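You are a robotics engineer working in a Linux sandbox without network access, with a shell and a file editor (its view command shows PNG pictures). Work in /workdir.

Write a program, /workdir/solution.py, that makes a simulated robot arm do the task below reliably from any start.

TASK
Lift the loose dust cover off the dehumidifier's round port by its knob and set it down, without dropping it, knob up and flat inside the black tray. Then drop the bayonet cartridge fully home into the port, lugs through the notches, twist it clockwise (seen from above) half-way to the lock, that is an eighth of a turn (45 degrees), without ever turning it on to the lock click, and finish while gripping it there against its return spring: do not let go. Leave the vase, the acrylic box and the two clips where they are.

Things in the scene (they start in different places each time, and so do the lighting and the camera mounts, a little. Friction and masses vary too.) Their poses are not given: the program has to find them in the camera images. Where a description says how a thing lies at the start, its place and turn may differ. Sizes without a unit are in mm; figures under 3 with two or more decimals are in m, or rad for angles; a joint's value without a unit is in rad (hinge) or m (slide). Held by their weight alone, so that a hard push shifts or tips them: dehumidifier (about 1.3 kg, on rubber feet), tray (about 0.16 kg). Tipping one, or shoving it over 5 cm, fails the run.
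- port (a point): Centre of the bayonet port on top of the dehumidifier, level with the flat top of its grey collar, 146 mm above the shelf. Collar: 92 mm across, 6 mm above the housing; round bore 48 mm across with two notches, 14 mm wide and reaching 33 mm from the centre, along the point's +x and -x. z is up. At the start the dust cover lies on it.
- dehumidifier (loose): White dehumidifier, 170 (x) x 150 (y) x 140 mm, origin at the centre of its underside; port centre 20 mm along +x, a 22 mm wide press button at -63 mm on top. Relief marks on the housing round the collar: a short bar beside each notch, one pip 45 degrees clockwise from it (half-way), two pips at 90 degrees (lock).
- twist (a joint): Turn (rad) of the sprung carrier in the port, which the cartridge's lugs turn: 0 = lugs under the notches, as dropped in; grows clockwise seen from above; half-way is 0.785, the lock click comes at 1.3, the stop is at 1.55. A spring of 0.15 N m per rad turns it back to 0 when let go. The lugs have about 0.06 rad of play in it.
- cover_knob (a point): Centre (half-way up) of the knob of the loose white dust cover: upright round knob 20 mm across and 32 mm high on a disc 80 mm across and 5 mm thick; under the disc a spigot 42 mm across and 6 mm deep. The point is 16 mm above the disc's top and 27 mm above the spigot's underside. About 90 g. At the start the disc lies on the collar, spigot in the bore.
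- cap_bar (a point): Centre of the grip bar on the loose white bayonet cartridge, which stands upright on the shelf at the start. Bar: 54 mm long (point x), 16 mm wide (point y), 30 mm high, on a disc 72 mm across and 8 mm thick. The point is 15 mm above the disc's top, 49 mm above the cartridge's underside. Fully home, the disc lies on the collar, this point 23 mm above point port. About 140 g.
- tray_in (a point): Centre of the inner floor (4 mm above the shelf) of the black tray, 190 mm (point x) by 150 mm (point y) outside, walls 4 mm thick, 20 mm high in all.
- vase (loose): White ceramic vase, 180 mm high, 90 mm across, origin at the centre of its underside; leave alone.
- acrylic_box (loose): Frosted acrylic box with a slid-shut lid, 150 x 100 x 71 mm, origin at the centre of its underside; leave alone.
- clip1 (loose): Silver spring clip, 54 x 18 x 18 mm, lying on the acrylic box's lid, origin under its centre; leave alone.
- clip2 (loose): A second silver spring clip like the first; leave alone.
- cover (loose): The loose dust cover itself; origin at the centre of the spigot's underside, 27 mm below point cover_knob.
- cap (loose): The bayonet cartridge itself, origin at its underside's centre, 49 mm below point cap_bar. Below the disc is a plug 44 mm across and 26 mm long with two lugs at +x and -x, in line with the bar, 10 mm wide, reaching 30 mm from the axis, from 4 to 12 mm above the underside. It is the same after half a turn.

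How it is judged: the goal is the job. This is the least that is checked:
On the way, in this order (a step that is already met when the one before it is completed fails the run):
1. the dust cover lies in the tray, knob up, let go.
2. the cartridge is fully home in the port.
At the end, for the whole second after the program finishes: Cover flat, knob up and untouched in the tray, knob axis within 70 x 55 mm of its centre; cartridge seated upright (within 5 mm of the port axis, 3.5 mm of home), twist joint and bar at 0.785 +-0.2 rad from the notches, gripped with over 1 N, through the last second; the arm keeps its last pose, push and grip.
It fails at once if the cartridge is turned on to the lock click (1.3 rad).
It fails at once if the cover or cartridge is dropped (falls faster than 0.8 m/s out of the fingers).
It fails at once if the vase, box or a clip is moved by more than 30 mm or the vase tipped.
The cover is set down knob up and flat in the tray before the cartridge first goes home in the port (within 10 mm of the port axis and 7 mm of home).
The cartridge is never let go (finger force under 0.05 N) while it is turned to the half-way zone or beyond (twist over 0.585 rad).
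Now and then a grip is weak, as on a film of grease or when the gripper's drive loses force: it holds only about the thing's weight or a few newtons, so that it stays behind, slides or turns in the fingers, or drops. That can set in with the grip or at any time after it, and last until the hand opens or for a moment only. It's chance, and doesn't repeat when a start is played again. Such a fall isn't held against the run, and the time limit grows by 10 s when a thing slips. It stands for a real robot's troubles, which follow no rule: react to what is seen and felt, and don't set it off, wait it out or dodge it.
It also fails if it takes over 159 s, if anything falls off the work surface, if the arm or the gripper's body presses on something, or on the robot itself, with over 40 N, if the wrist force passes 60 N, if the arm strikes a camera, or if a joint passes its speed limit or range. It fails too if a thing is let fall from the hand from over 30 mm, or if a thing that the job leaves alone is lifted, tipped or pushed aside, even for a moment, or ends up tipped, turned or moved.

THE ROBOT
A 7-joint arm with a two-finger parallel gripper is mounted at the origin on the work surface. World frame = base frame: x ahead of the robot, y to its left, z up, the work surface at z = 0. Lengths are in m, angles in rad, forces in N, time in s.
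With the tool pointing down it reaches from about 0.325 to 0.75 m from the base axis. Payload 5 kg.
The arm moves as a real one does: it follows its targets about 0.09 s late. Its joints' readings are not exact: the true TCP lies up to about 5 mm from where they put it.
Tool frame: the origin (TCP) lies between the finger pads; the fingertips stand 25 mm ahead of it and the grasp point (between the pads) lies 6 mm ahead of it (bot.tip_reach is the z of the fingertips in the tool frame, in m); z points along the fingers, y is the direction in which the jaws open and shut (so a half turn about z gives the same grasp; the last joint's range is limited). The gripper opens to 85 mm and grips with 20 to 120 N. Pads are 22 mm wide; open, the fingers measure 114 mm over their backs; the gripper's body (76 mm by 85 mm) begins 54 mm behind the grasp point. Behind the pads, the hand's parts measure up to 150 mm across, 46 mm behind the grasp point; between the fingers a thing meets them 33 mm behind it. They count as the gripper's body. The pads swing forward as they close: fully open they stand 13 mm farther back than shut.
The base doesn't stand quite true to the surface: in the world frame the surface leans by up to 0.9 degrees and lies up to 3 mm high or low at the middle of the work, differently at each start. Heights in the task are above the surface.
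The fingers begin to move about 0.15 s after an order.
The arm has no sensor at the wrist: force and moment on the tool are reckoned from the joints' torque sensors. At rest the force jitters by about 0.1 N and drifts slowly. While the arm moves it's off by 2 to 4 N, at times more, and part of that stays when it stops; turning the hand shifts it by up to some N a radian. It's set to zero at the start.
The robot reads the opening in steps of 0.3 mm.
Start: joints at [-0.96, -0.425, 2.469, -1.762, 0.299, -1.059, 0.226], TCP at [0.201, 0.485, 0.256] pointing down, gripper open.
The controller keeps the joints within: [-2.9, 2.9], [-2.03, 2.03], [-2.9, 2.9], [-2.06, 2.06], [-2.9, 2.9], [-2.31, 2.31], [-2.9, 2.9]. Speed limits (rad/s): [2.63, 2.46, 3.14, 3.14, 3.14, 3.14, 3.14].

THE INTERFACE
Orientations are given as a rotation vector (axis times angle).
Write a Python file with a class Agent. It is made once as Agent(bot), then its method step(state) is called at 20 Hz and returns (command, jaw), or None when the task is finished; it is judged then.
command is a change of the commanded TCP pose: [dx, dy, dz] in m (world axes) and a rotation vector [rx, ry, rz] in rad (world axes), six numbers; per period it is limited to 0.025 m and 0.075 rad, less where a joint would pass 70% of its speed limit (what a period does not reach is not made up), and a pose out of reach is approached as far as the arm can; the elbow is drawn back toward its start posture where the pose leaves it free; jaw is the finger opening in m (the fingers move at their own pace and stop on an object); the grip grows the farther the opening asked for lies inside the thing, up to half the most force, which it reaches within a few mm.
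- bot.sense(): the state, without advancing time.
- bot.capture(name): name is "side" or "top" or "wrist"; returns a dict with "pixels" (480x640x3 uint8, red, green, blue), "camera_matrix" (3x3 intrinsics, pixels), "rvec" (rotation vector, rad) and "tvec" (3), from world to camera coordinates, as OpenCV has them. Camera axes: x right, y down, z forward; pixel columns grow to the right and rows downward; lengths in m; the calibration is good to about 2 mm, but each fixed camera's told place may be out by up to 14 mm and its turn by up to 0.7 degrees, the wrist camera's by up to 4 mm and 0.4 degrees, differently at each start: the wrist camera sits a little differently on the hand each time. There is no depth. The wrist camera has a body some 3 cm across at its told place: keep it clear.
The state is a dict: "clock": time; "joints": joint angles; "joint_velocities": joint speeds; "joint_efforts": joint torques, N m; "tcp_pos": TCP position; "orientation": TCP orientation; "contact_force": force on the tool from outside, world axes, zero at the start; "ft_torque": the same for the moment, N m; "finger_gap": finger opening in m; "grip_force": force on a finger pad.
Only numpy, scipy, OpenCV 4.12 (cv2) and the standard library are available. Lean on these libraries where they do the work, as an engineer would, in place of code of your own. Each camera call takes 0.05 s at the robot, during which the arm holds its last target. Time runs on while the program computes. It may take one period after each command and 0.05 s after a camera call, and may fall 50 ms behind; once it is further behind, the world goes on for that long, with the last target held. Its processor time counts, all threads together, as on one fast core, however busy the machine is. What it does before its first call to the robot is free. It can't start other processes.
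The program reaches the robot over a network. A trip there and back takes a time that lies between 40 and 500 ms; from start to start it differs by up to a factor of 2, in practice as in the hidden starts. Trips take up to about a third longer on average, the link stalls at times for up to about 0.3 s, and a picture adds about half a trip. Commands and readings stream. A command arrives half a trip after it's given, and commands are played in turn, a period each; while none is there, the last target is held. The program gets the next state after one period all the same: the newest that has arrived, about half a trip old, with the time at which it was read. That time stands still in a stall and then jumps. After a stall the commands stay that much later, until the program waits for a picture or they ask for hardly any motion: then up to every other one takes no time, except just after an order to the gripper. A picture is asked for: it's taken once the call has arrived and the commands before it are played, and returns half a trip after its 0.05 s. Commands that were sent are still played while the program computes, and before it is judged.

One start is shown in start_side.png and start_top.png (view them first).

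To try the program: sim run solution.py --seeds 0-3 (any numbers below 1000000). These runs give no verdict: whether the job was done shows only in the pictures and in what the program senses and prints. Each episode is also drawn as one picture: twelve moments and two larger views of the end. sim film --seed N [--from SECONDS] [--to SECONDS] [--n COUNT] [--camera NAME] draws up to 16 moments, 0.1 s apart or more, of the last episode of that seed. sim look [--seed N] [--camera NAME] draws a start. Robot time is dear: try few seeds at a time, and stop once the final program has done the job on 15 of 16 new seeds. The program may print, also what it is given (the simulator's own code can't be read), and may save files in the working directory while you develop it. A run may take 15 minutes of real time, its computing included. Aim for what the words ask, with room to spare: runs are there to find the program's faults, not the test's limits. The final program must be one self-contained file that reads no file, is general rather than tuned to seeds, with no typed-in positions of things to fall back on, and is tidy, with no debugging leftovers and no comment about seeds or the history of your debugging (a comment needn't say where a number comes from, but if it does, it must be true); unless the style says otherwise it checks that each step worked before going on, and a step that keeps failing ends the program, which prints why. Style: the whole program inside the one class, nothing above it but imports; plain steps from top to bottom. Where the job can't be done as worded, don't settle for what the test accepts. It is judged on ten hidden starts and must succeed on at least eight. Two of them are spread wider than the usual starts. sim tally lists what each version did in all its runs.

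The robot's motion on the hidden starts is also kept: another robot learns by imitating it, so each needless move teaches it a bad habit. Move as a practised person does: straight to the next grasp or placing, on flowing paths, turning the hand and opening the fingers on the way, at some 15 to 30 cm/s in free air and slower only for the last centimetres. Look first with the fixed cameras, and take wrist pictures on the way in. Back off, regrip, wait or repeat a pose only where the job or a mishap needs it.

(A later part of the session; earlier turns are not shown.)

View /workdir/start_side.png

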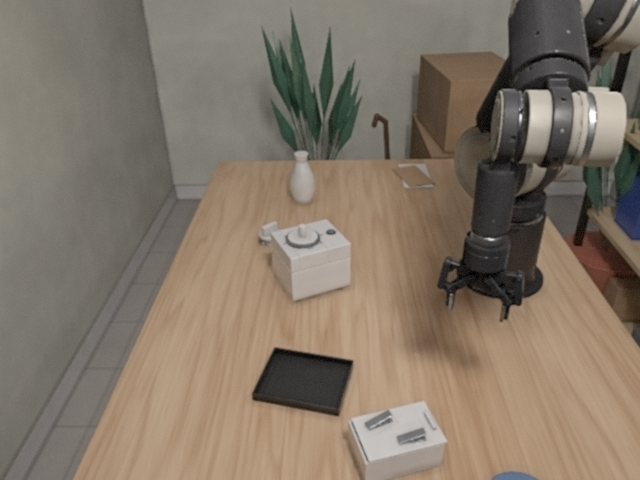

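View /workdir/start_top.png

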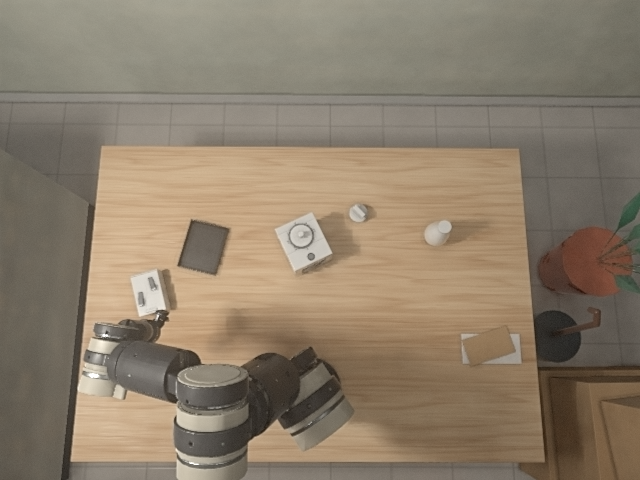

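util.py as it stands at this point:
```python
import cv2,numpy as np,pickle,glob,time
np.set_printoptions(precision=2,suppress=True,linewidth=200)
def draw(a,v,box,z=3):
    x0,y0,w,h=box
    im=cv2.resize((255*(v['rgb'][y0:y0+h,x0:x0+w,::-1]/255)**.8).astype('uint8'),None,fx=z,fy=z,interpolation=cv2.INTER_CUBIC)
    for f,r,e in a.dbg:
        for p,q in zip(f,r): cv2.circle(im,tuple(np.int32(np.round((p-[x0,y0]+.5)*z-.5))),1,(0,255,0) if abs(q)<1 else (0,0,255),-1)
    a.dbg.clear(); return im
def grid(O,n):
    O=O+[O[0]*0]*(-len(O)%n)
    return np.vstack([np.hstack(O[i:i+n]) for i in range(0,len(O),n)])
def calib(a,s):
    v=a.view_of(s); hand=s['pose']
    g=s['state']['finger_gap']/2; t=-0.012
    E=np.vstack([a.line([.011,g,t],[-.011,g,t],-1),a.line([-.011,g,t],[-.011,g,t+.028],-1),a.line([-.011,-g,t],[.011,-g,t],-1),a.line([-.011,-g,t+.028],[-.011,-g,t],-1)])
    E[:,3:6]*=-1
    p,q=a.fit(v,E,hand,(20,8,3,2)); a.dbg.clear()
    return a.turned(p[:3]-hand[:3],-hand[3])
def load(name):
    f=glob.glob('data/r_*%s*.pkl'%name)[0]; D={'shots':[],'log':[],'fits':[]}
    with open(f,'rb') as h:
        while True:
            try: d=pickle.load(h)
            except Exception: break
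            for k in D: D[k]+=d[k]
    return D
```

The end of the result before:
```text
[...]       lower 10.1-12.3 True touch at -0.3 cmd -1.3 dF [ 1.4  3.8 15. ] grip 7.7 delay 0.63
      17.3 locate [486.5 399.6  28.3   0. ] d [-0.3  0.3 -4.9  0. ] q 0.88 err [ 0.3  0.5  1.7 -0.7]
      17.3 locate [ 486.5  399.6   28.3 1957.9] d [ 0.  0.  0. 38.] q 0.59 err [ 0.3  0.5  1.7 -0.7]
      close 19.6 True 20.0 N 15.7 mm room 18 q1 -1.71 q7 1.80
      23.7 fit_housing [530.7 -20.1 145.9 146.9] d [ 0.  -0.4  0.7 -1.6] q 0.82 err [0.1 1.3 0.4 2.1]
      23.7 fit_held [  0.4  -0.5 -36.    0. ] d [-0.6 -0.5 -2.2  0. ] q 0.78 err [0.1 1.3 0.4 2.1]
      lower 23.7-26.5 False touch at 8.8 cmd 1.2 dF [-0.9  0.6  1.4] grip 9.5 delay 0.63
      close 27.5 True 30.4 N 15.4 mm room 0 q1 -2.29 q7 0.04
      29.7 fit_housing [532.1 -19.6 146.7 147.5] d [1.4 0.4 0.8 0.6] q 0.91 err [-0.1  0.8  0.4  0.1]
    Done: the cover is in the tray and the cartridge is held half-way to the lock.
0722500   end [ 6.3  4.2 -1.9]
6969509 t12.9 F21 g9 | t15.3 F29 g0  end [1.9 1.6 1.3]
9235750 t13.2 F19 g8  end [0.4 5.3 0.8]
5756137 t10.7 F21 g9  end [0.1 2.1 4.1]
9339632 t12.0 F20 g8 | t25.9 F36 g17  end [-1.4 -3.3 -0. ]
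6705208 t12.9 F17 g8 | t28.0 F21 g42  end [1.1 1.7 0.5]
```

```bash
cd /workdir; cat > lj.py <<'E'
import sys
from util import *
from scipy.spatial.transform import Rotation as R
D=load(sys.argv[1]); w=[float(x) for x in sys.argv[2:]]
for s,p,j in D['log'][::2]:
    t=s['clock']; M=R.from_rotvec(s['orientation']).as_matrix()
    if any(a<=t<=b for a,b in zip(w[::2],w[1::2])): print('%.2f'%t,np.int32(p[:3]*1000),'%.2f'%p[3],np.int32(s['tcp_pos']*1000),'%.2f'%np.arctan2(M[1,0],M[0,0]),'tilt',M[:2,2]*57.3,s['joints'],np.round(s['contact_force']))
E
python3 lj.py 6969509 14 19; echo; python3 lj.py 9339632 14.3 21
```

```text
14.04 [508 106 176] 0.39 [531 161  67] 0.29 tilt [-0.24 -0.29] [-2.09 -0.8   2.75 -1.75  0.45 -0.68  0.12] [ 1. -0. -1.]
14.14 [498  84 189] 0.43 [531 161  85] 0.29 tilt [-0.16 -0.21] [-2.07 -0.77  2.73 -1.76  0.44 -0.71  0.12] [ 2. -1. -0.]
14.24 [488  61 196] 0.47 [532 162 105] 0.30 tilt [0.08 0.08] [-2.06 -0.73  2.7  -1.76  0.43 -0.75  0.13] [1. 0. 1.]
14.34 [478  37 198] 0.51 [530 158 122] 0.31 tilt [0.23 0.27] [-2.05 -0.69  2.69 -1.76  0.42 -0.77  0.12] [3. 1. 0.]
14.44 [467  12 198] 0.55 [525 148 136] 0.32 tilt [0.11 0.13] [-2.04 -0.66  2.67 -1.79  0.4  -0.79  0.1 ] [2. 1. 0.]
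14.54 [456 -11 198] 0.60 [518 132 151] 0.35 tilt [-0.07 -0.11] [-2.04 -0.61  2.66 -1.82  0.38 -0.81  0.08] [ 2. -2. -0.]
14.64 [446 -36 198] 0.64 [511 114 169] 0.38 tilt [-0.03 -0.09] [-2.03 -0.55  2.63 -1.85  0.35 -0.83  0.05] [4. 0. 0.]
14.74 [435 -60 198] 0.68 [503  95 186] 0.41 tilt [0.15 0.18] [-2.03 -0.48  2.61 -1.89  0.32 -0.85  0.01] [2. 2. 1.]
14.84 [425 -85 198] 0.72 [493  74 197] 0.45 tilt [0.26 0.44] [-2.03 -0.42  2.6  -1.93  0.29 -0.85 -0.03] [2. 1. 1.]
14.94 [ 414 -109  198] 0.77 [482  51 201] 0.50 tilt [0.21 0.51] [-2.04 -0.37  2.59 -1.98  0.26 -0.85 -0.09] [1. 1. 1.]
15.04 [ 403 -134  198] 0.81 [472  26 201] 0.54 tilt [0.17 0.39] [-2.06 -0.33  2.59 -2.03  0.24 -0.83 -0.14] [ 2.  0. -0.]
15.14 [ 393 -158  198] 0.85 [465   7 200] 0.57 tilt [ 0.04 -0.36] [-2.14 -0.29  2.7  -2.06  0.16 -0.83 -0.11] [ 3. -0.  1.]
15.24 [ 382 -183  198] 0.90 [456  -4 200] 0.64 tilt [-0.17  0.59] [-2.31 -0.25  2.89 -2.06  0.1  -0.84 -0.12] [0. 5. 1.]
15.34 [ 372 -207  198] 0.94 [452 -56 206] 0.61 tilt [0.15 0.58] [-2.41 -0.23  2.88 -2.06  0.09 -0.85 -0.2 ] [ 0. -5. -1.]
15.44 [ 361 -231  198] 0.98 [445 -73 206] 0.68 tilt [-0.45  0.51] [-2.46 -0.23  2.89 -2.06  0.09 -0.86 -0.29] [ 1.  1. -1.]
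15.54 [ 351 -255  198] 1.02 [439 -93 205] 0.73 tilt [-0.98  0.3 ] [-2.5  -0.23  2.89 -2.06  0.09 -0.87 -0.39] [1. 3. 1.]
15.64 [ 343 -274  198] 1.06 [ 431 -117  205] 0.78 tilt [-1.27  0.27] [-2.55 -0.23  2.89 -2.06  0.09 -0.87 -0.49] [2. 1. 1.]
15.73 [ 337 -288  198] 1.08 [ 423 -141  206] 0.82 tilt [-1.37  0.26] [-2.61 -0.23  2.89 -2.06  0.09 -0.88 -0.58] [1. 2. 2.]
15.84 [ 333 -296  198] 1.09 [ 413 -168  207] 0.86 tilt [-1.39  0.25] [-2.67 -0.23  2.89 -2.06  0.08 -0.88 -0.69] [2. 1. 1.]
15.94 [ 332 -299  198] 1.10 [ 403 -192  207] 0.90 tilt [-1.39  0.2 ] [-2.73 -0.23  2.89 -2.06  0.08 -0.88 -0.79] [-1. -1.  2.]
16.04 [ 332 -299  198] 1.10 [ 392 -216  207] 0.95 tilt [-1.36  0.17] [-2.78 -0.23  2.89 -2.06  0.08 -0.88 -0.89] [1. 1. 1.]
16.14 [ 332 -299  198] 1.10 [ 381 -241  207] 0.99 tilt [-1.31  0.1 ] [-2.83 -0.24  2.87 -2.05  0.09 -0.88 -1.  ] [0. 2. 0.]
17.05 [ 332 -299  196] 1.10 [ 358 -295  206] 1.08 tilt [-1.58 -0.17] [-2.87 -0.29  2.73 -2.03  0.14 -0.88 -1.31] [1. 0. 1.]
17.16 [ 332 -300  189] 1.10 [ 358 -295  205] 1.08 tilt [-1.63 -0.19] [-2.87 -0.29  2.73 -2.03  0.14 -0.88 -1.31] [1. 1. 1.]
17.26 [ 332 -300  175] 1.10 [ 358 -295  205] 1.08 tilt [-1.65 -0.19] [-2.87 -0.29  2.73 -2.03  0.14 -0.88 -1.31] [0. 1. 1.]
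17.36 [ 332 -301  154] 1.11 [ 358 -295  205] 1.08 tilt [-1.64 -0.19] [-2.87 -0.29  2.73 -2.03  0.14 -0.88 -1.31] [0. 1. 1.]
17.46 [ 332 -302  129] 1.11 [ 358 -295  205] 1.08 tilt [-1.64 -0.19] [-2.87 -0.29  2.73 -2.03  0.14 -0.88 -1.31] [0. 1. 1.]
17.56 [ 332 -303  105] 1.12 [ 358 -295  205] 1.08 tilt [-1.63 -0.19] [-2.87 -0.29  2.73 -2.03  0.14 -0.88 -1.31] [-0.  1.  1.]
17.66 [ 332 -303   86] 1.12 [ 359 -295  205] 1.09 tilt [-1.46 -0.16] [-2.87 -0.29  2.73 -2.03  0.14 -0.87 -1.31] [-0.  2.  1.]
17.76 [ 332 -303   74] 1.12 [ 360 -295  200] 1.09 tilt [-1.23 -0.09] [-2.87 -0.3   2.73 -2.03  0.15 -0.86 -1.32] [1. 2. 2.]
17.86 [ 332 -303   66] 1.12 [ 360 -295  190] 1.09 tilt [-1.07 -0.04] [-2.88 -0.33  2.72 -2.04  0.18 -0.82 -1.35] [-1.  1.  2.]
17.96 [ 332 -303   62] 1.12 [ 361 -295  173] 1.09 tilt [-0.96  0.02] [-2.88 -0.38  2.71 -2.06  0.22 -0.77 -1.39] [0. 0. 1.]
18.06 [ 332 -303   61] 1.12 [ 359 -295  151] 1.09 tilt [-0.72  0.71] [-2.86 -0.46  2.65 -2.06  0.34 -0.72 -1.53] [2. 2. 1.]

14.31 [ 491 -217  197] -0.31 [523 -85 198] -0.11 tilt [0.05 0.04] [-2.36 -0.54  2.52 -1.8   0.39 -0.92  0.1 ] [-1. -3. -1.]
14.42 [ 485 -243  197] -0.35 [ 516 -113  198] -0.15 tilt [0.08 0.06] [-2.41 -0.54  2.51 -1.81  0.39 -0.92  0.08] [-1. -1.  1.]
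14.51 [ 478 -269  197] -0.39 [ 510 -137  198] -0.19 tilt [0.1  0.08] [-2.45 -0.54  2.51 -1.81  0.39 -0.92  0.07] [-0. -1.  0.]
14.62 [ 472 -295  197] -0.43 [ 503 -166  198] -0.23 tilt [0.15 0.07] [-2.51 -0.55  2.51 -1.8   0.4  -0.92  0.05] [-1. -3. -0.]
14.71 [ 466 -321  197] -0.47 [ 498 -190  199] -0.27 tilt [0.16 0.06] [-2.56 -0.55  2.51 -1.79  0.4  -0.93  0.04] [-1. -2. -1.]
14.81 [ 460 -346  197] -0.50 [ 491 -216  199] -0.31 tilt [0.17 0.03] [-2.62 -0.56  2.51 -1.78  0.41 -0.93  0.02] [-2. -2. -0.]
14.92 [ 455 -367  197] -0.54 [ 484 -245  199] -0.35 tilt [ 0.17 -0.01] [-2.68 -0.58  2.51 -1.75  0.41 -0.94  0.01] [ 0. -2. -0.]
15.02 [ 451 -383  197] -0.56 [ 478 -271  199] -0.39 tilt [ 0.17 -0.01] [-2.75 -0.6   2.51 -1.72  0.42 -0.96 -0.01] [-1. -1. -1.]
15.11 [ 449 -392  197] -0.57 [ 472 -295  199] -0.43 tilt [0.2  0.04] [-2.8  -0.62  2.51 -1.69  0.43 -0.97 -0.02] [-2. -1.  0.]
15.22 [ 448 -395  197] -0.58 [ 466 -322  199] -0.47 tilt [0.42 0.33] [-2.86 -0.65  2.49 -1.65  0.46 -0.99 -0.06] [-2. -2.  0.]
15.31 [ 448 -396  197] -0.58 [ 461 -344  202] -0.50 tilt [0.94 0.76] [-2.89 -0.7   2.42 -1.61  0.54 -1.03 -0.14] [-1. -3.  0.]
15.42 [ 448 -396  197] -0.58 [ 457 -365  206] -0.54 tilt [1.55 1.02] [-2.9  -0.81  2.25 -1.55  0.71 -1.11 -0.28] [-3. -4.  0.]
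16.10 [ 448 -396  195] -0.58 [ 449 -384  206] -0.58 tilt [ 1.25 -0.07] [-2.9  -1.01  2.   -1.5   0.96 -1.24 -0.46] [-2. -1.  1.]
16.19 [ 448 -396  187] -0.57 [ 445 -385  197] -0.58 tilt [-0.21 -0.4 ] [-2.9  -1.03  2.   -1.5   0.96 -1.24 -0.46] [-2. -3. -0.]
16.29 [ 448 -395  174] -0.56 [ 443 -385  192] -0.58 tilt [-0.92 -0.56] [-2.9  -1.04  2.   -1.5   0.96 -1.24 -0.46] [-2. -2.  1.]
16.40 [ 449 -395  153] -0.55 [ 444 -385  193] -0.58 tilt [-0.8  -0.53] [-2.9  -1.04  2.   -1.5   0.96 -1.24 -0.46] [-2. -2.  1.]
16.49 [ 449 -394  129] -0.54 [ 445 -385  194] -0.58 tilt [-0.42 -0.46] [-2.9  -1.04  1.99 -1.5   0.97 -1.24 -0.46] [-2. -2.  0.]
16.60 [ 449 -394  106] -0.53 [ 446 -385  194] -0.58 tilt [-0.13 -0.47] [-2.9  -1.04  1.99 -1.51  0.98 -1.24 -0.47] [-2. -2.  0.]
16.70 [ 450 -394   90] -0.53 [ 447 -384  186] -0.57 tilt [ 0.17 -0.43] [-2.9  -1.05  1.99 -1.52  1.   -1.23 -0.49] [-4. -2.  2.]
16.79 [ 450 -394   79] -0.53 [ 448 -382  173] -0.56 tilt [ 0.44 -0.25] [-2.9  -1.08  1.99 -1.53  1.03 -1.22 -0.52] [-3. -2.  0.]
16.89 [ 450 -394   73] -0.53 [ 449 -380  152] -0.55 tilt [ 0.5  -0.27] [-2.9  -1.13  1.98 -1.55  1.1  -1.2  -0.58] [-3. -4. -1.]
16.99 [ 450 -394   70] -0.53 [ 447 -378  127] -0.54 tilt [ 0.15 -0.49] [-2.9  -1.2   1.97 -1.56  1.17 -1.19 -0.63] [-2. -2.  1.]
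17.09 [ 450 -394   69] -0.53 [ 445 -377  102] -0.53 tilt [-0.45 -0.72] [-2.9  -1.27  1.96 -1.57  1.23 -1.19 -0.67] [-1. -3.  1.]
17.19 [ 450 -394   69] -0.53 [ 443 -377   84] -0.53 tilt [-0.9  -0.88] [-2.9  -1.31  1.96 -1.58  1.28 -1.19 -0.7 ] [-1. -3.  0.]
17.29 [ 450 -394   70] -0.53 [ 442 -376   74] -0.53 tilt [-0.91 -0.93] [-2.9  -1.34  1.95 -1.58  1.31 -1.19 -0.72] [-3. -3. -0.]
17.40 [ 450 -394   71] -0.53 [ 444 -376   71] -0.53 tilt [-0.48 -0.9 ] [-2.9  -1.35  1.95 -1.58  1.32 -1.19 -0.72] [-3. -2.  1.]
17.49 [ 450 -394   71] -0.53 [ 448 -375   72] -0.52 tilt [ 0.11 -0.79] [-2.9  -1.35  1.94 -1.58  1.34 -1.19 -0.73] [-3. -2.  0.]
17.60 [ 450 -394   72] -0.53 [ 448 -376   73] -0.53 tilt [ 0.27 -0.93] [-2.9  -1.35  1.93 -1.58  1.34 -1.2  -0.73] [-2. -2.  0.]
17.69 [ 450 -394   72] -0.53 [ 447 -376   72] -0.53 tilt [ 0.13 -0.94] [-2.9  -1.36  1.93 -1.58  1.34 -1.2  -0.73] [-4. -2.  1.]
17.79 [ 450 -394   72] -0.53 [ 447 -375   72] -0.53 tilt [ 0.08 -0.87] [-2.9  -1.36  1.94 -1.58  1.34 -1.2  -0.73] [-2. -2.  1.]
17.90 [ 450 -394   72] -0.53 [ 446 -375   71] -0.52 tilt [-0.15 -0.88] [-2.9  -1.35  1.95 -1.58  1.33 -1.19 -0.73] [-2. -4.  1.]
17.99 [ 450 -394   72] -0.53 [ 448 -374   73] -0.52 tilt [ 0.15 -0.65] [-2.9  -1.34  1.95 -1.58  1.33 -1.19 -0.73] [-1. -2. -1.]
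18.10 [ 450 -394   74] -0.53 [ 448 -375   74] -0.53 tilt [ 0.23 -0.75] [-2.9  -1.34  1.95 -1.58  1.33 -1.19 -0.73] [-0. -3. -2.]
18.20 [ 450 -393   81] -0.52 [ 447 -375   74] -0.53 tilt [ 0.1  -0.81] [-2.9  -1.34  1.95 -1.58  1.33 -1.19 -0.73] [-1. -3. -1.]
18.30 [ 452 -388   92] -0.51 [ 447 -375   73] -0.53 tilt [-0.04 -0.85] [-2.9  -1.34  1.95 -1.58  1.33 -1.19 -0.73] [-1. -3. -1.]
18.39 [ 456 -377  105] -0.48 [ 446 -375   73] -0.53 tilt [-0.09 -0.86] [-2.9  -1.35  1.95 -1.58  1.33 -1.19 -0.73] [-1. -3. -1.]
18.50 [ 462 -361  121] -0.43 [ 446 -376   73] -0.53 tilt [-0.14 -0.88] [-2.9  -1.35  1.95 -1.58  1.33 -1.19 -0.73] [-1. -3. -1.]
18.59 [ 469 -342  137] -0.38 [ 445 -376   75] -0.53 tilt [-0.24 -0.87] [-2.9  -1.34  1.94 -1.58  1.32 -1.19 -0.72] [-0. -2. -2.]
18.69 [ 476 -323  154] -0.33 [ 443 -377   82] -0.53 tilt [-0.49 -1.02] [-2.9  -1.33  1.94 -1.58  1.3  -1.19 -0.72] [-1. -1. -3.]
18.79 [ 483 -305  170] -0.28 [ 444 -374   94] -0.51 tilt [-0.43 -1.04] [-2.89 -1.29  1.95 -1.59  1.27 -1.19 -0.71] [-3. -4. -2.]
18.90 [ 490 -286  187] -0.23 [ 449 -361  110] -0.48 tilt [-0.15 -0.91] [-2.86 -1.24  1.95 -1.6   1.22 -1.18 -0.7 ] [-1. -3. -3.]
18.99 [ 497 -267  203] -0.18 [ 457 -344  126] -0.44 tilt [ 0.15 -0.8 ] [-2.81 -1.2   1.96 -1.62  1.18 -1.18 -0.7 ] [-2. -3. -1.]
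19.10 [ 505 -247  218] -0.13 [ 466 -323  145] -0.38 tilt [ 0.36 -0.75] [-2.76 -1.14  1.96 -1.63  1.13 -1.18 -0.7 ] [-1. -2. -0.]
19.19 [ 513 -226  230] -0.07 [ 474 -305  160] -0.33 tilt [ 0.45 -0.76] [-2.71 -1.1   1.96 -1.64  1.09 -1.18 -0.69] [-1. -2. -2.]
19.29 [ 521 -204  237] -0.01 [ 481 -285  176] -0.28 tilt [ 0.45 -0.72] [-2.66 -1.06  1.96 -1.64  1.04 -1.19 -0.68] [-1. -2. -1.]
19.40 [ 530 -181  239] 0.06 [ 488 -265  194] -0.22 tilt [ 0.46 -0.71] [-2.61 -1.01  1.95 -1.64  0.99 -1.2  -0.67] [-3. -1. -2.]
19.49 [ 538 -157  240] 0.12 [ 494 -248  209] -0.18 tilt [ 0.47 -0.67] [-2.57 -0.97  1.95 -1.64  0.95 -1.21 -0.66] [-0. -3. -2.]
19.59 [ 547 -134  240] 0.18 [ 502 -228  223] -0.12 tilt [ 0.58 -0.65] [-2.52 -0.93  1.95 -1.64  0.91 -1.22 -0.65] [-1. -3. -1.]
19.70 [ 556 -111  240] 0.25 [ 511 -206  236] -0.06 tilt [ 0.76 -0.64] [-2.47 -0.89  1.95 -1.63  0.87 -1.22 -0.64] [ 0. -2. -0.]
19.79 [563 -91 240] 0.30 [ 518 -185  242] -0.00 tilt [ 0.76 -0.51] [-2.42 -0.87  1.96 -1.63  0.84 -1.22 -0.63] [-1. -2. -0.]
19.90 [569 -76 240] 0.34 [ 528 -159  244] 0.07 tilt [ 0.75 -0.46] [-2.37 -0.85  1.99 -1.62  0.82 -1.21 -0.63] [-0. -2. -1.]
19.99 [572 -67 240] 0.36 [ 536 -138  243] 0.12 tilt [ 0.7  -0.45] [-2.34 -0.83  2.01 -1.62  0.8  -1.2  -0.62] [ 0. -1. -2.]
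20.09 [573 -64 240] 0.38 [ 545 -114  243] 0.19 tilt [ 0.67 -0.47] [-2.3  -0.82  2.04 -1.61  0.77 -1.19 -0.62] [-1. -2. -1.]
20.20 [574 -63 240] 0.38 [554 -90 243] 0.25 tilt [ 0.69 -0.44] [-2.27 -0.81  2.06 -1.6   0.75 -1.19 -0.61] [ 0.  1. -1.]
20.29 [574 -63 240] 0.38 [561 -71 243] 0.30 tilt [ 0.72 -0.43] [-2.25 -0.8   2.09 -1.59  0.73 -1.18 -0.61] [-0. -1. -1.]
20.97 [574 -63 240] 0.38 [571 -45 242] 0.38 tilt [ 0.74 -0.43] [-2.23 -0.76  2.18 -1.57  0.65 -1.15 -0.56] [-1. -1. -2.]
```

```bash
cd /workdir; cat > kin.py <<'E'
from util import *
from scipy.spatial.transform import Rotation as R
from scipy.optimize import least_squares
Q=[];P=[];O=[]
for f in sorted(glob.glob('data/r_*')):
    for s,p,j in load(f[7:-4])['log'][::6]: Q.append(s['joints']);P.append(s['tcp_pos']);O.append(s['orientation'])
Q,P,O=np.array(Q),np.array(P),R.from_rotvec(O); print(len(Q))
import itertools
best=[]
for sg in itertools.product((1,-1),repeat=7):
  for ax in ('zyzyzyz','zxzxzxz','zyzyzxz','zyzxzxz','zxzyzyz','zxzxzyz'):
    r=R.identity(len(Q[::20]))
    for i in range(7): r=r*R.from_euler(ax[i],sg[i]*Q[::20,i])
    for y0 in (0,90,180,270):
        e=(R.from_euler('z',y0,degrees=True)*r).inv()*O[::20]; m=e.mean(); best.append(((m.inv()*e).magnitude().mean(),ax,sg,y0,m.as_rotvec()))
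best.sort(key=lambda b:b[0]); print(*best[:6],sep='\n')
_,ax,sg,y0,m=best[0]
r=R.from_euler('z',[y0]*len(Q),degrees=True); A=[r.as_matrix()[:,:,2:]]
for i in range(7): r=r*R.from_euler(ax[i],sg[i]*Q[:,i]); A.append(r.as_matrix())
A=np.concatenate(A,2).reshape(len(Q)*3,-1); x,res,rk,sv=np.linalg.lstsq(A,P.ravel(),rcond=1e-6)
np.set_printoptions(precision=4); print(x[0],x[1:].reshape(7,3),(A@x-P.ravel()).std(),rk)
E
python3 kin.py
```

```text
1428
(np.float64(6.208257952660281e-16), 'zyzyzyz', (1, -1, 1, 1, 1, 1, 1), 180, array([-0.,  0.,  0.]))
(np.float64(6.340516678070292e-16), 'zxzxzxz', (1, -1, 1, 1, 1, 1, 1), 270, array([-0.  ,  0.  , -1.57]))
(np.float64(6.520550161741204e-16), 'zxzxzxz', (1, 1, 1, -1, 1, -1, 1), 90, array([-0.  , -0.  ,  1.57]))
(np.float64(7.793746149054124e-16), 'zyzyzyz', (1, 1, 1, -1, 1, -1, 1), 0, array([-0.  , -0.  , -3.14]))
(np.float64(0.004258558867344878), 'zxzxzxz', (1, -1, 1, 1, 1, 1, 1), 0, array([-0.,  0.,  0.]))
(np.float64(0.004258558867344933), 'zxzxzxz', (1, 1, 1, -1, 1, -1, 1), 180, array([ 0.  ,  0.  , -3.14]))
0.18132500000000254 [[-0.     -0.0553  0.1813]
 [ 0.     -0.0553  0.2106]
 [ 0.      0.0478  0.2106]
 [ 0.      0.0478  0.1701]
 [-0.      0.0346  0.1701]
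 [ 0.      0.0346  0.174 ]
 [ 0.      0.      0.174 ]] 5.811981040174593e-16 15
```

```bash
cd /workdir; cat > ctl.py <<'E'
from util import *
from scipy.spatial.transform import Rotation as R
SG=np.array([1,1,1,-1,1,-1,1.]); LIM=np.array([2.9,2.03,2.9,2.06,2.9,2.31,2.9]); VM=np.array([2.63,2.46,3.14,3.14,3.14,3.14,3.14])
OFF=np.array([[0,0,.36265],[0,.1106,0],[0,0,.4212],[0,-.0956,0],[0,0,.3402],[0,-.0692,0],[0,0,.348]])
def fk(q,OFF=OFF):
    M=np.eye(3);p=np.zeros(3);ax=[];at=[]
    for i in range(7):
        c,s=np.cos(q[i]),np.sin(q[i])*SG[i]
        ax.append(M[:,2 if i%2==0 else 1]*SG[i]);at.append(p)
        M=M@(np.array([[c,-s,0],[s,c,0],[0,0,1]]) if i%2==0 else np.array([[c,0,s],[0,1,0],[-s,0,c]]))
        p=p+M@OFF[i]
    ax=np.array(ax)
    return p,M*[-1,-1,1],np.vstack([np.cross(ax,p-np.array(at)).T,ax.T])
def rv(M): return cv2.Rodrigues(M)[0].ravel()
def ex(v): return cv2.Rodrigues(np.array(v,float))[0]
if __name__=='__main__':
    from scipy.optimize import least_squares
    np.set_printoptions(precision=4)
    L=load('9339632')['log'][::10]
    def res(x):
        O=OFF.copy(); O[OFF!=0]=x
        return np.ravel([fk(s['joints'],O)[0]-s['tcp_pos'] for s,_,_ in L])
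    r=least_squares(res,OFF[OFF!=0]); print(r.x.round(6).tolist(),abs(r.fun).max(),rv(fk(L[0][0]['joints'])[1]),L[0][0]['orientation'])
    # null-space motion per command
    for name in ('5756137','9339632'):
        L=load(name)['log']; q0=L[0][0]['joints']
        for (s,_,_),(s2,_,_) in zip(L[::8],L[8::8]):
            q=(s['joints']+s2['joints'])/2; J=fk(q)[2]; n=np.linalg.svd(J)[2][-1]; n*=np.sign(n[0])
            dt=s2['clock']-s['clock']
            if dt>.1 and s['clock']<17: print('%.1f'%s['clock'],'dn/step %.4f'%(n@(s2['joints']-s['joints'])/dt*.05),'pull %.3f'%(n@(q0-q)),n.round(2),q.round(2))
E
python3 ctl.py
```

```text
[0.36265, 0.1105, 0.42118, -0.09567, 0.34023, -0.0692, 0.34791] 1.1080025785759062e-13 [ 2.6114  1.7451 -0.0005] [ 2.6116  1.7448 -0.0005]
0.0 dn/step -0.0000 pull 0.000 [ 0.34 -0.24 -0.66  0.01  0.42 -0.03 -0.47] [-0.96 -0.43  2.47 -1.76  0.3  -1.06  0.23]
1.5 dn/step -0.0000 pull 0.000 [ 0.33 -0.25 -0.66  0.02  0.41 -0.03 -0.47] [-0.96 -0.41  2.45 -1.79  0.29 -1.05  0.24]
1.9 dn/step -0.0001 pull 0.003 [ 0.32 -0.27 -0.65  0.03  0.4  -0.02 -0.49] [-0.96 -0.33  2.37 -1.89  0.27 -1.02  0.27]
2.3 dn/step 0.0039 pull 0.020 [ 0.24 -0.34 -0.58  0.07  0.43 -0.01 -0.55] [-1.   -0.25  2.24 -2.    0.24 -0.99  0.3 ]
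2.7 dn/step 0.0011 pull 0.035 [ 0.16 -0.39 -0.51  0.09  0.47 -0.01 -0.58] [-1.17 -0.24  2.18 -2.03  0.24 -0.98  0.27]
3.1 dn/step -0.0004 pull 0.028 [ 0.2  -0.36 -0.55  0.07  0.46 -0.04 -0.56] [-1.48 -0.31  2.24 -1.97  0.29 -0.99  0.21]
3.5 dn/step -0.0011 pull 0.057 [ 0.24 -0.32 -0.59  0.06  0.46 -0.06 -0.53] [-1.78 -0.41  2.32 -1.86  0.35 -1.02  0.16]
4.4 dn/step -0.0012 pull 0.082 [ 0.25 -0.31 -0.6   0.05  0.46 -0.07 -0.51] [-1.89 -0.45  2.35 -1.81  0.37 -1.03  0.15]
4.8 dn/step -0.0014 pull 0.095 [ 0.25 -0.3  -0.58  0.05  0.48 -0.08 -0.52] [-1.92 -0.49  2.4  -1.84  0.4  -0.96  0.14]
5.2 dn/step -0.0005 pull 0.102 [ 0.25 -0.28 -0.56  0.05  0.5  -0.09 -0.53] [-1.95 -0.54  2.45 -1.87  0.43 -0.89  0.12]
5.6 dn/step -0.0006 pull 0.108 [ 0.25 -0.28 -0.56  0.05  0.5  -0.1  -0.54] [-1.96 -0.54  2.46 -1.88  0.44 -0.87  0.12]
6.0 dn/step -0.0005 pull 0.114 [ 0.25 -0.28 -0.56  0.05  0.5  -0.09 -0.53] [-1.96 -0.54  2.46 -1.88  0.43 -0.88  0.12]
6.4 dn/step -0.0006 pull 0.122 [ 0.25 -0.28 -0.57  0.05  0.49 -0.09 -0.53] [-1.94 -0.51  2.44 -1.86  0.41 -0.91  0.14]
6.8 dn/step -0.0017 pull 0.132 [ 0.26 -0.29 -0.59  0.04  0.48 -0.08 -0.52] [-2.03 -0.5   2.42 -1.82  0.4  -0.96  0.13]
7.2 dn/step -0.0029 pull 0.146 [ 0.25 -0.28 -0.58  0.04  0.5  -0.1  -0.51] [-2.27 -0.58  2.45 -1.75  0.43 -0.97  0.08]
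7.6 dn/step -0.0032 pull 0.156 [ 0.24 -0.26 -0.57  0.04  0.55 -0.12 -0.49] [-2.54 -0.73  2.53 -1.63  0.49 -0.94  0.04]
8.1 dn/step 0.0000 pull 0.147 [ 0.23 -0.24 -0.55  0.04  0.58 -0.13 -0.48] [-2.73 -0.86  2.59 -1.52  0.52 -0.91  0.03]
9.0 dn/step 0.0000 pull 0.135 [ 0.22 -0.23 -0.55  0.04  0.6  -0.13 -0.47] [-2.79 -0.92  2.61 -1.47  0.54 -0.9   0.03]
9.4 dn/step 0.0006 pull 0.124 [ 0.22 -0.23 -0.53  0.04  0.61 -0.14 -0.47] [-2.8  -0.94  2.62 -1.48  0.55 -0.87  0.02]
9.8 dn/step 0.0002 pull 0.111 [ 0.21 -0.22 -0.52  0.04  0.62 -0.14 -0.48] [-2.81 -0.97  2.64 -1.48  0.56 -0.83  0.01]
10.2 dn/step 0.0002 pull 0.106 [ 0.21 -0.22 -0.52  0.04  0.62 -0.15 -0.48] [-2.82 -0.99  2.65 -1.48  0.57 -0.82  0.01]
10.6 dn/step 0.0001 pull 0.103 [ 0.21 -0.22 -0.51  0.05  0.62 -0.15 -0.48] [-2.82 -0.99  2.65 -1.48  0.57 -0.81  0.01]
11.0 dn/step 0.0000 pull 0.102 [ 0.21 -0.22 -0.51  0.05  0.62 -0.15 -0.48] [-2.82 -0.99  2.65 -1.48  0.57 -0.81  0.01]
11.4 dn/step 0.0000 pull 0.103 [ 0.21 -0.22 -0.51  0.05  0.62 -0.15 -0.48] [-2.82 -0.99  2.65 -1.48  0.57 -0.81  0.01]
11.8 dn/step -0.0001 pull 0.116 [ 0.21 -0.23 -0.53  0.04  0.61 -0.14 -0.48] [-2.8  -0.95  2.63 -1.48  0.56 -0.86  0.01]
12.2 dn/step -0.0011 pull 0.158 [ 0.23 -0.24 -0.56  0.04  0.58 -0.12 -0.47] [-2.69 -0.85  2.6  -1.5   0.51 -0.92  0.01]
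12.6 dn/step -0.0017 pull 0.223 [ 0.26 -0.23 -0.59  0.03  0.56 -0.09 -0.47] [-2.53 -0.78  2.62 -1.51  0.44 -0.97 -0.01]
13.0 dn/step -0.0002 pull 0.284 [ 0.28 -0.21 -0.62  0.01  0.54 -0.06 -0.44] [-2.39 -0.74  2.65 -1.45  0.38 -1.04 -0.03]
13.4 dn/step 0.0012 pull 0.309 [ 0.28 -0.19 -0.65 -0.    0.54 -0.04 -0.41] [-2.3  -0.77  2.69 -1.32  0.34 -1.12 -0.07]
13.8 dn/step 0.0010 pull 0.297 [ 0.27 -0.18 -0.66 -0.01  0.56 -0.03 -0.39] [-2.25 -0.82  2.72 -1.21  0.33 -1.18 -0.11]
14.8 dn/step 0.0015 pull 0.268 [ 0.26 -0.18 -0.65 -0.    0.57 -0.03 -0.39] [-2.24 -0.85  2.72 -1.19  0.34 -1.17 -0.12]
15.1 dn/step 0.0010 pull 0.218 [ 0.25 -0.18 -0.62  0.01  0.59 -0.05 -0.41] [-2.25 -0.91  2.74 -1.23  0.36 -1.06 -0.11]
15.5 dn/step 0.0001 pull 0.176 [ 0.24 -0.18 -0.58  0.02  0.62 -0.06 -0.43] [-2.25 -0.98  2.76 -1.27  0.39 -0.96 -0.11]
15.9 dn/step 0.0001 pull 0.169 [ 0.24 -0.18 -0.57  0.02  0.63 -0.07 -0.43] [-2.26 -1.    2.77 -1.27  0.39 -0.94 -0.11]
16.3 dn/step 0.0001 pull 0.168 [ 0.24 -0.18 -0.57  0.02  0.63 -0.07 -0.43] [-2.26 -1.    2.77 -1.27  0.39 -0.94 -0.11]
16.8 dn/step 0.0003 pull 0.172 [ 0.24 -0.18 -0.58  0.02  0.62 -0.06 -0.43] [-2.25 -0.98  2.76 -1.27  0.39 -0.96 -0.11]
0.0 dn/step 0.0000 pull -0.000 [ 0.34 -0.24 -0.66  0.01  0.42 -0.03 -0.47] [-0.96 -0.43  2.47 -1.76  0.3  -1.06  0.23]
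1.6 dn/step -0.0000 pull -0.000 [ 0.33 -0.25 -0.66  0.02  0.41 -0.03 -0.47] [-0.96 -0.41  2.45 -1.79  0.29 -1.05  0.24]
2.0 dn/step -0.0001 pull 0.002 [ 0.32 -0.27 -0.65  0.03  0.4  -0.02 -0.49] [-0.94 -0.32  2.37 -1.9   0.26 -1.02  0.28]
2.4 dn/step 0.0303 pull -0.024 [ 0.11 -0.41 -0.47  0.1   0.49 -0.02 -0.59] [-0.93 -0.25  2.15 -2.02  0.26 -0.99  0.25]
2.8 dn/step -0.0178 pull 0.075 [ 0.13  0.48  0.23 -0.12 -0.55  0.05  0.62] [-1.06 -0.28  2.   -2.06  0.32 -0.98  0.14]
3.2 dn/step 0.0014 pull 0.180 [ 0.02  0.45  0.35 -0.12 -0.53  0.07  0.61] [-1.37 -0.33  2.07 -2.02  0.35 -0.99  0.09]
3.6 dn/step -0.0011 pull -0.129 [ 0.14 -0.38 -0.52  0.08  0.49 -0.08 -0.56] [-1.74 -0.4   2.21 -1.9   0.38 -1.02  0.06]
4.0 dn/step -0.0046 pull -0.047 [ 0.21 -0.33 -0.59  0.06  0.49 -0.1  -0.5 ] [-2.11 -0.54  2.33 -1.7   0.43 -1.09  0.04]
4.4 dn/step -0.0029 pull 0.033 [ 0.22 -0.3  -0.62  0.04  0.51 -0.11 -0.46] [-2.35 -0.64  2.41 -1.52  0.46 -1.15  0.07]
5.3 dn/step -0.0033 pull 0.094 [ 0.23 -0.28 -0.63  0.03  0.51 -0.1  -0.45] [-2.41 -0.67  2.44 -1.48  0.45 -1.16  0.09]
5.7 dn/step -0.0040 pull 0.136 [ 0.24 -0.27 -0.61  0.03  0.52 -0.1  -0.47] [-2.39 -0.67  2.48 -1.56  0.45 -1.07  0.1 ]
6.1 dn/step -0.0032 pull 0.173 [ 0.25 -0.26 -0.59  0.03  0.53 -0.1  -0.48] [-2.39 -0.68  2.51 -1.62  0.46 -0.99  0.1 ]
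6.5 dn/step -0.0028 pull 0.208 [ 0.26 -0.26 -0.59  0.03  0.53 -0.1  -0.48] [-2.4  -0.68  2.53 -1.62  0.45 -0.98  0.11]
6.9 dn/step -0.0024 pull 0.240 [ 0.26 -0.25 -0.59  0.03  0.52 -0.09 -0.48] [-2.41 -0.68  2.54 -1.62  0.44 -0.98  0.12]
7.3 dn/step -0.0021 pull 0.277 [ 0.27 -0.25 -0.61  0.02  0.51 -0.08 -0.47] [-2.39 -0.65  2.54 -1.6   0.41 -1.02  0.14]
7.7 dn/step -0.0010 pull 0.317 [ 0.29 -0.24 -0.63  0.02  0.5  -0.07 -0.46] [-2.31 -0.62  2.55 -1.57  0.39 -1.06  0.17]
8.1 dn/step -0.0005 pull 0.330 [ 0.29 -0.22 -0.62  0.01  0.52 -0.06 -0.46] [-2.2  -0.68  2.61 -1.53  0.38 -1.04  0.18]
8.5 dn/step 0.0003 pull 0.308 [ 0.27 -0.2  -0.6   0.01  0.56 -0.06 -0.45] [-2.14 -0.8   2.69 -1.45  0.38 -0.98  0.17]
8.9 dn/step 0.0002 pull 0.285 [ 0.26 -0.19 -0.58  0.02  0.59 -0.06 -0.45] [-2.11 -0.89  2.74 -1.38  0.38 -0.95  0.16]
9.9 dn/step 0.0004 pull 0.272 [ 0.25 -0.19 -0.57  0.02  0.61 -0.07 -0.45] [-2.11 -0.93  2.75 -1.36  0.39 -0.93  0.15]
10.3 dn/step 0.0004 pull 0.257 [ 0.25 -0.18 -0.56  0.02  0.62 -0.07 -0.45] [-2.12 -0.96  2.76 -1.36  0.4  -0.9   0.15]
10.7 dn/step 0.0002 pull 0.245 [ 0.24 -0.18 -0.55  0.03  0.63 -0.07 -0.46] [-2.13 -0.98  2.77 -1.36  0.4  -0.88  0.14]
11.1 dn/step 0.0001 pull 0.240 [ 0.24 -0.18 -0.54  0.03  0.63 -0.08 -0.46] [-2.13 -0.99  2.77 -1.36  0.4  -0.87  0.14]
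11.5 dn/step -0.0000 pull 0.238 [ 0.24 -0.18 -0.54  0.03  0.63 -0.08 -0.46] [-2.13 -0.99  2.78 -1.36  0.41 -0.86  0.14]
11.9 dn/step -0.0000 pull 0.238 [ 0.24 -0.18 -0.54  0.03  0.63 -0.08 -0.46] [-2.13 -0.99  2.78 -1.36  0.41 -0.86  0.14]
12.3 dn/step 0.0000 pull 0.241 [ 0.24 -0.18 -0.55  0.03  0.63 -0.08 -0.46] [-2.13 -0.99  2.77 -1.36  0.4  -0.87  0.14]
12.7 dn/step 0.0002 pull 0.261 [ 0.25 -0.19 -0.57  0.02  0.6  -0.07 -0.46] [-2.12 -0.91  2.74 -1.39  0.4  -0.92  0.15]
13.1 dn/step 0.0000 pull 0.293 [ 0.28 -0.21 -0.59  0.02  0.55 -0.07 -0.47] [-2.13 -0.76  2.67 -1.52  0.39 -0.96  0.15]
13.5 dn/step -0.0003 pull 0.313 [ 0.29 -0.23 -0.61  0.02  0.51 -0.07 -0.48] [-2.18 -0.62  2.59 -1.67  0.38 -0.95  0.15]
13.9 dn/step -0.0006 pull 0.313 [ 0.29 -0.24 -0.6   0.03  0.49 -0.07 -0.5 ] [-2.29 -0.55  2.54 -1.77  0.38 -0.93  0.12]
14.3 dn/step -0.0010 pull 0.302 [ 0.28 -0.25 -0.59  0.03  0.49 -0.07 -0.51] [-2.46 -0.55  2.51 -1.8   0.39 -0.92  0.07]
14.7 dn/step -0.0002 pull 0.290 [ 0.27 -0.26 -0.59  0.03  0.5  -0.08 -0.5 ] [-2.68 -0.58  2.51 -1.74  0.41 -0.95  0.01]
15.1 dn/step 0.0491 pull -0.480 [ 0.12 -0.36 -0.54  0.07  0.53 -0.23 -0.47] [-2.85 -0.81  2.25 -1.6   0.7  -1.11 -0.24]
16.1 dn/step 0.0026 pull -1.189 [ 0.   -0.42 -0.52  0.08  0.53 -0.35 -0.37] [-2.9  -1.02  2.   -1.5   0.97 -1.24 -0.46]
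16.5 dn/step 0.0167 pull -1.255 [ 0.   -0.42 -0.52  0.07  0.53 -0.38 -0.36] [-2.9  -1.09  1.99 -1.52  1.03 -1.22 -0.52]
16.9 dn/step 0.0308 pull -1.397 [ 0.   -0.43 -0.52  0.06  0.51 -0.44 -0.3 ] [-2.9  -1.24  1.97 -1.56  1.2  -1.2  -0.65]
```

```bash
cd /workdir; cat solution.py dbg_tail.txt > exp.py; cat >> exp.py <<'E'
    def job(s):
        s.state=s.bot.sense(); s.pose=s.sensed_pose(); s.jaw=.085; s.held=None
        def go(r,az,z,v):
            a=np.array([np.hypot(*s.pose[:2]),s.outward(s.pose),s.pose[2]])
            P=np.linspace(a,[r,az,z],12)[1:]
            yield from s.move([[r*np.cos(z_),r*np.sin(z_),h,z_] for r,z_,h in P],speed=v)
            yield from s.pause(2)
            np.set_printoptions(precision=2)
            print(r,az,z,v,'err',(s.sensed_pose()-s.pose)*1000,'tilt',Rotation.from_rotvec(s.state['orientation']).as_matrix()[:2,2]*57.3,s.state['joints'])
        yield from go(.58,-.4,.24,.28)
        yield from go(.58,-.8,.24,.1)
        yield from go(.58,-.8,.20,.1)
        yield from go(.52,-.4,.24,.2)
        yield from go(.42,-.6,.24,.1)
        yield from go(.36,-.6,.24,.1)
        yield from go(.52,.3,.24,.2)
        yield from go(.40,.6,.22,.1)
        yield from go(.36,.6,.10,.1)
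E
sim run exp.py --seeds 2
```

```text
seed 2: ran (38.27 s)
  peaks (forces smoothed over 0.04 s; joint_speed as a share of its limit): {'wrist_N': 2.41, 'joint_speed': 0.79}
  printed:
    data/r_1799219169113326415
    0.58 -0.4 0.24 0.28 err [ 0.09  0.    0.03 -0.12] tilt [-0.  0.] [-2.67 -0.62  2.48 -1.55  0.41 -1.11  0.12]
    0.58 -0.8 0.24 0.1 err [-2.26 16.04  2.11  0.31] tilt [ 0.2  -0.88] [-2.9  -0.87  2.01 -1.57  0.81 -1.22 -0.23]
    0.58 -0.8 0.2 0.1 err [-2.81 19.89  2.    0.82] tilt [ 0.1  -1.12] [-2.9  -0.96  2.   -1.62  0.92 -1.17 -0.31]
    0.52 -0.4 0.24 0.2 err [-3.06 19.55  2.07 -0.  ] tilt [ 0.54 -0.99] [-2.34 -0.58  2.14 -1.83  0.55 -1.03 -0.01]
    0.42 -0.6 0.24 0.1 err [-3.23 19.37  1.92 -0.02] tilt [ 0.26 -1.15] [-2.34 -0.87  1.64 -2.06  0.94 -1.19 -0.51]
    0.36 -0.6 0.24 0.1 err [-3.27 19.43  1.6   0.09] tilt [ 0.23 -1.11] [-2.85 -1.69  0.9  -2.06  1.35 -2.19 -1.2 ]
    0.52 0.3 0.24 0.2 err [-3.09 19.5   2.07 -0.13] tilt [ 1.04 -0.41] [-1.68 -0.88  1.89 -1.72  0.88 -1.22 -0.31]
    0.4 0.6 0.22 0.1 err [-2.97 19.22  1.84 -0.07] tilt [ 1.16 -0.19] [-1.21 -1.02  1.61 -2.06  1.09 -1.27 -0.64]
    0.36 0.6 0.1 0.1 err [19.68 37.71 17.33 -1.06] tilt [ 0.04 -0.88] [-1.66 -2.02  1.01 -2.06  1.76 -2.24 -0.98]
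seed 2 drawn, picture: /workdir/pics/film_33_2.png
1 run
```

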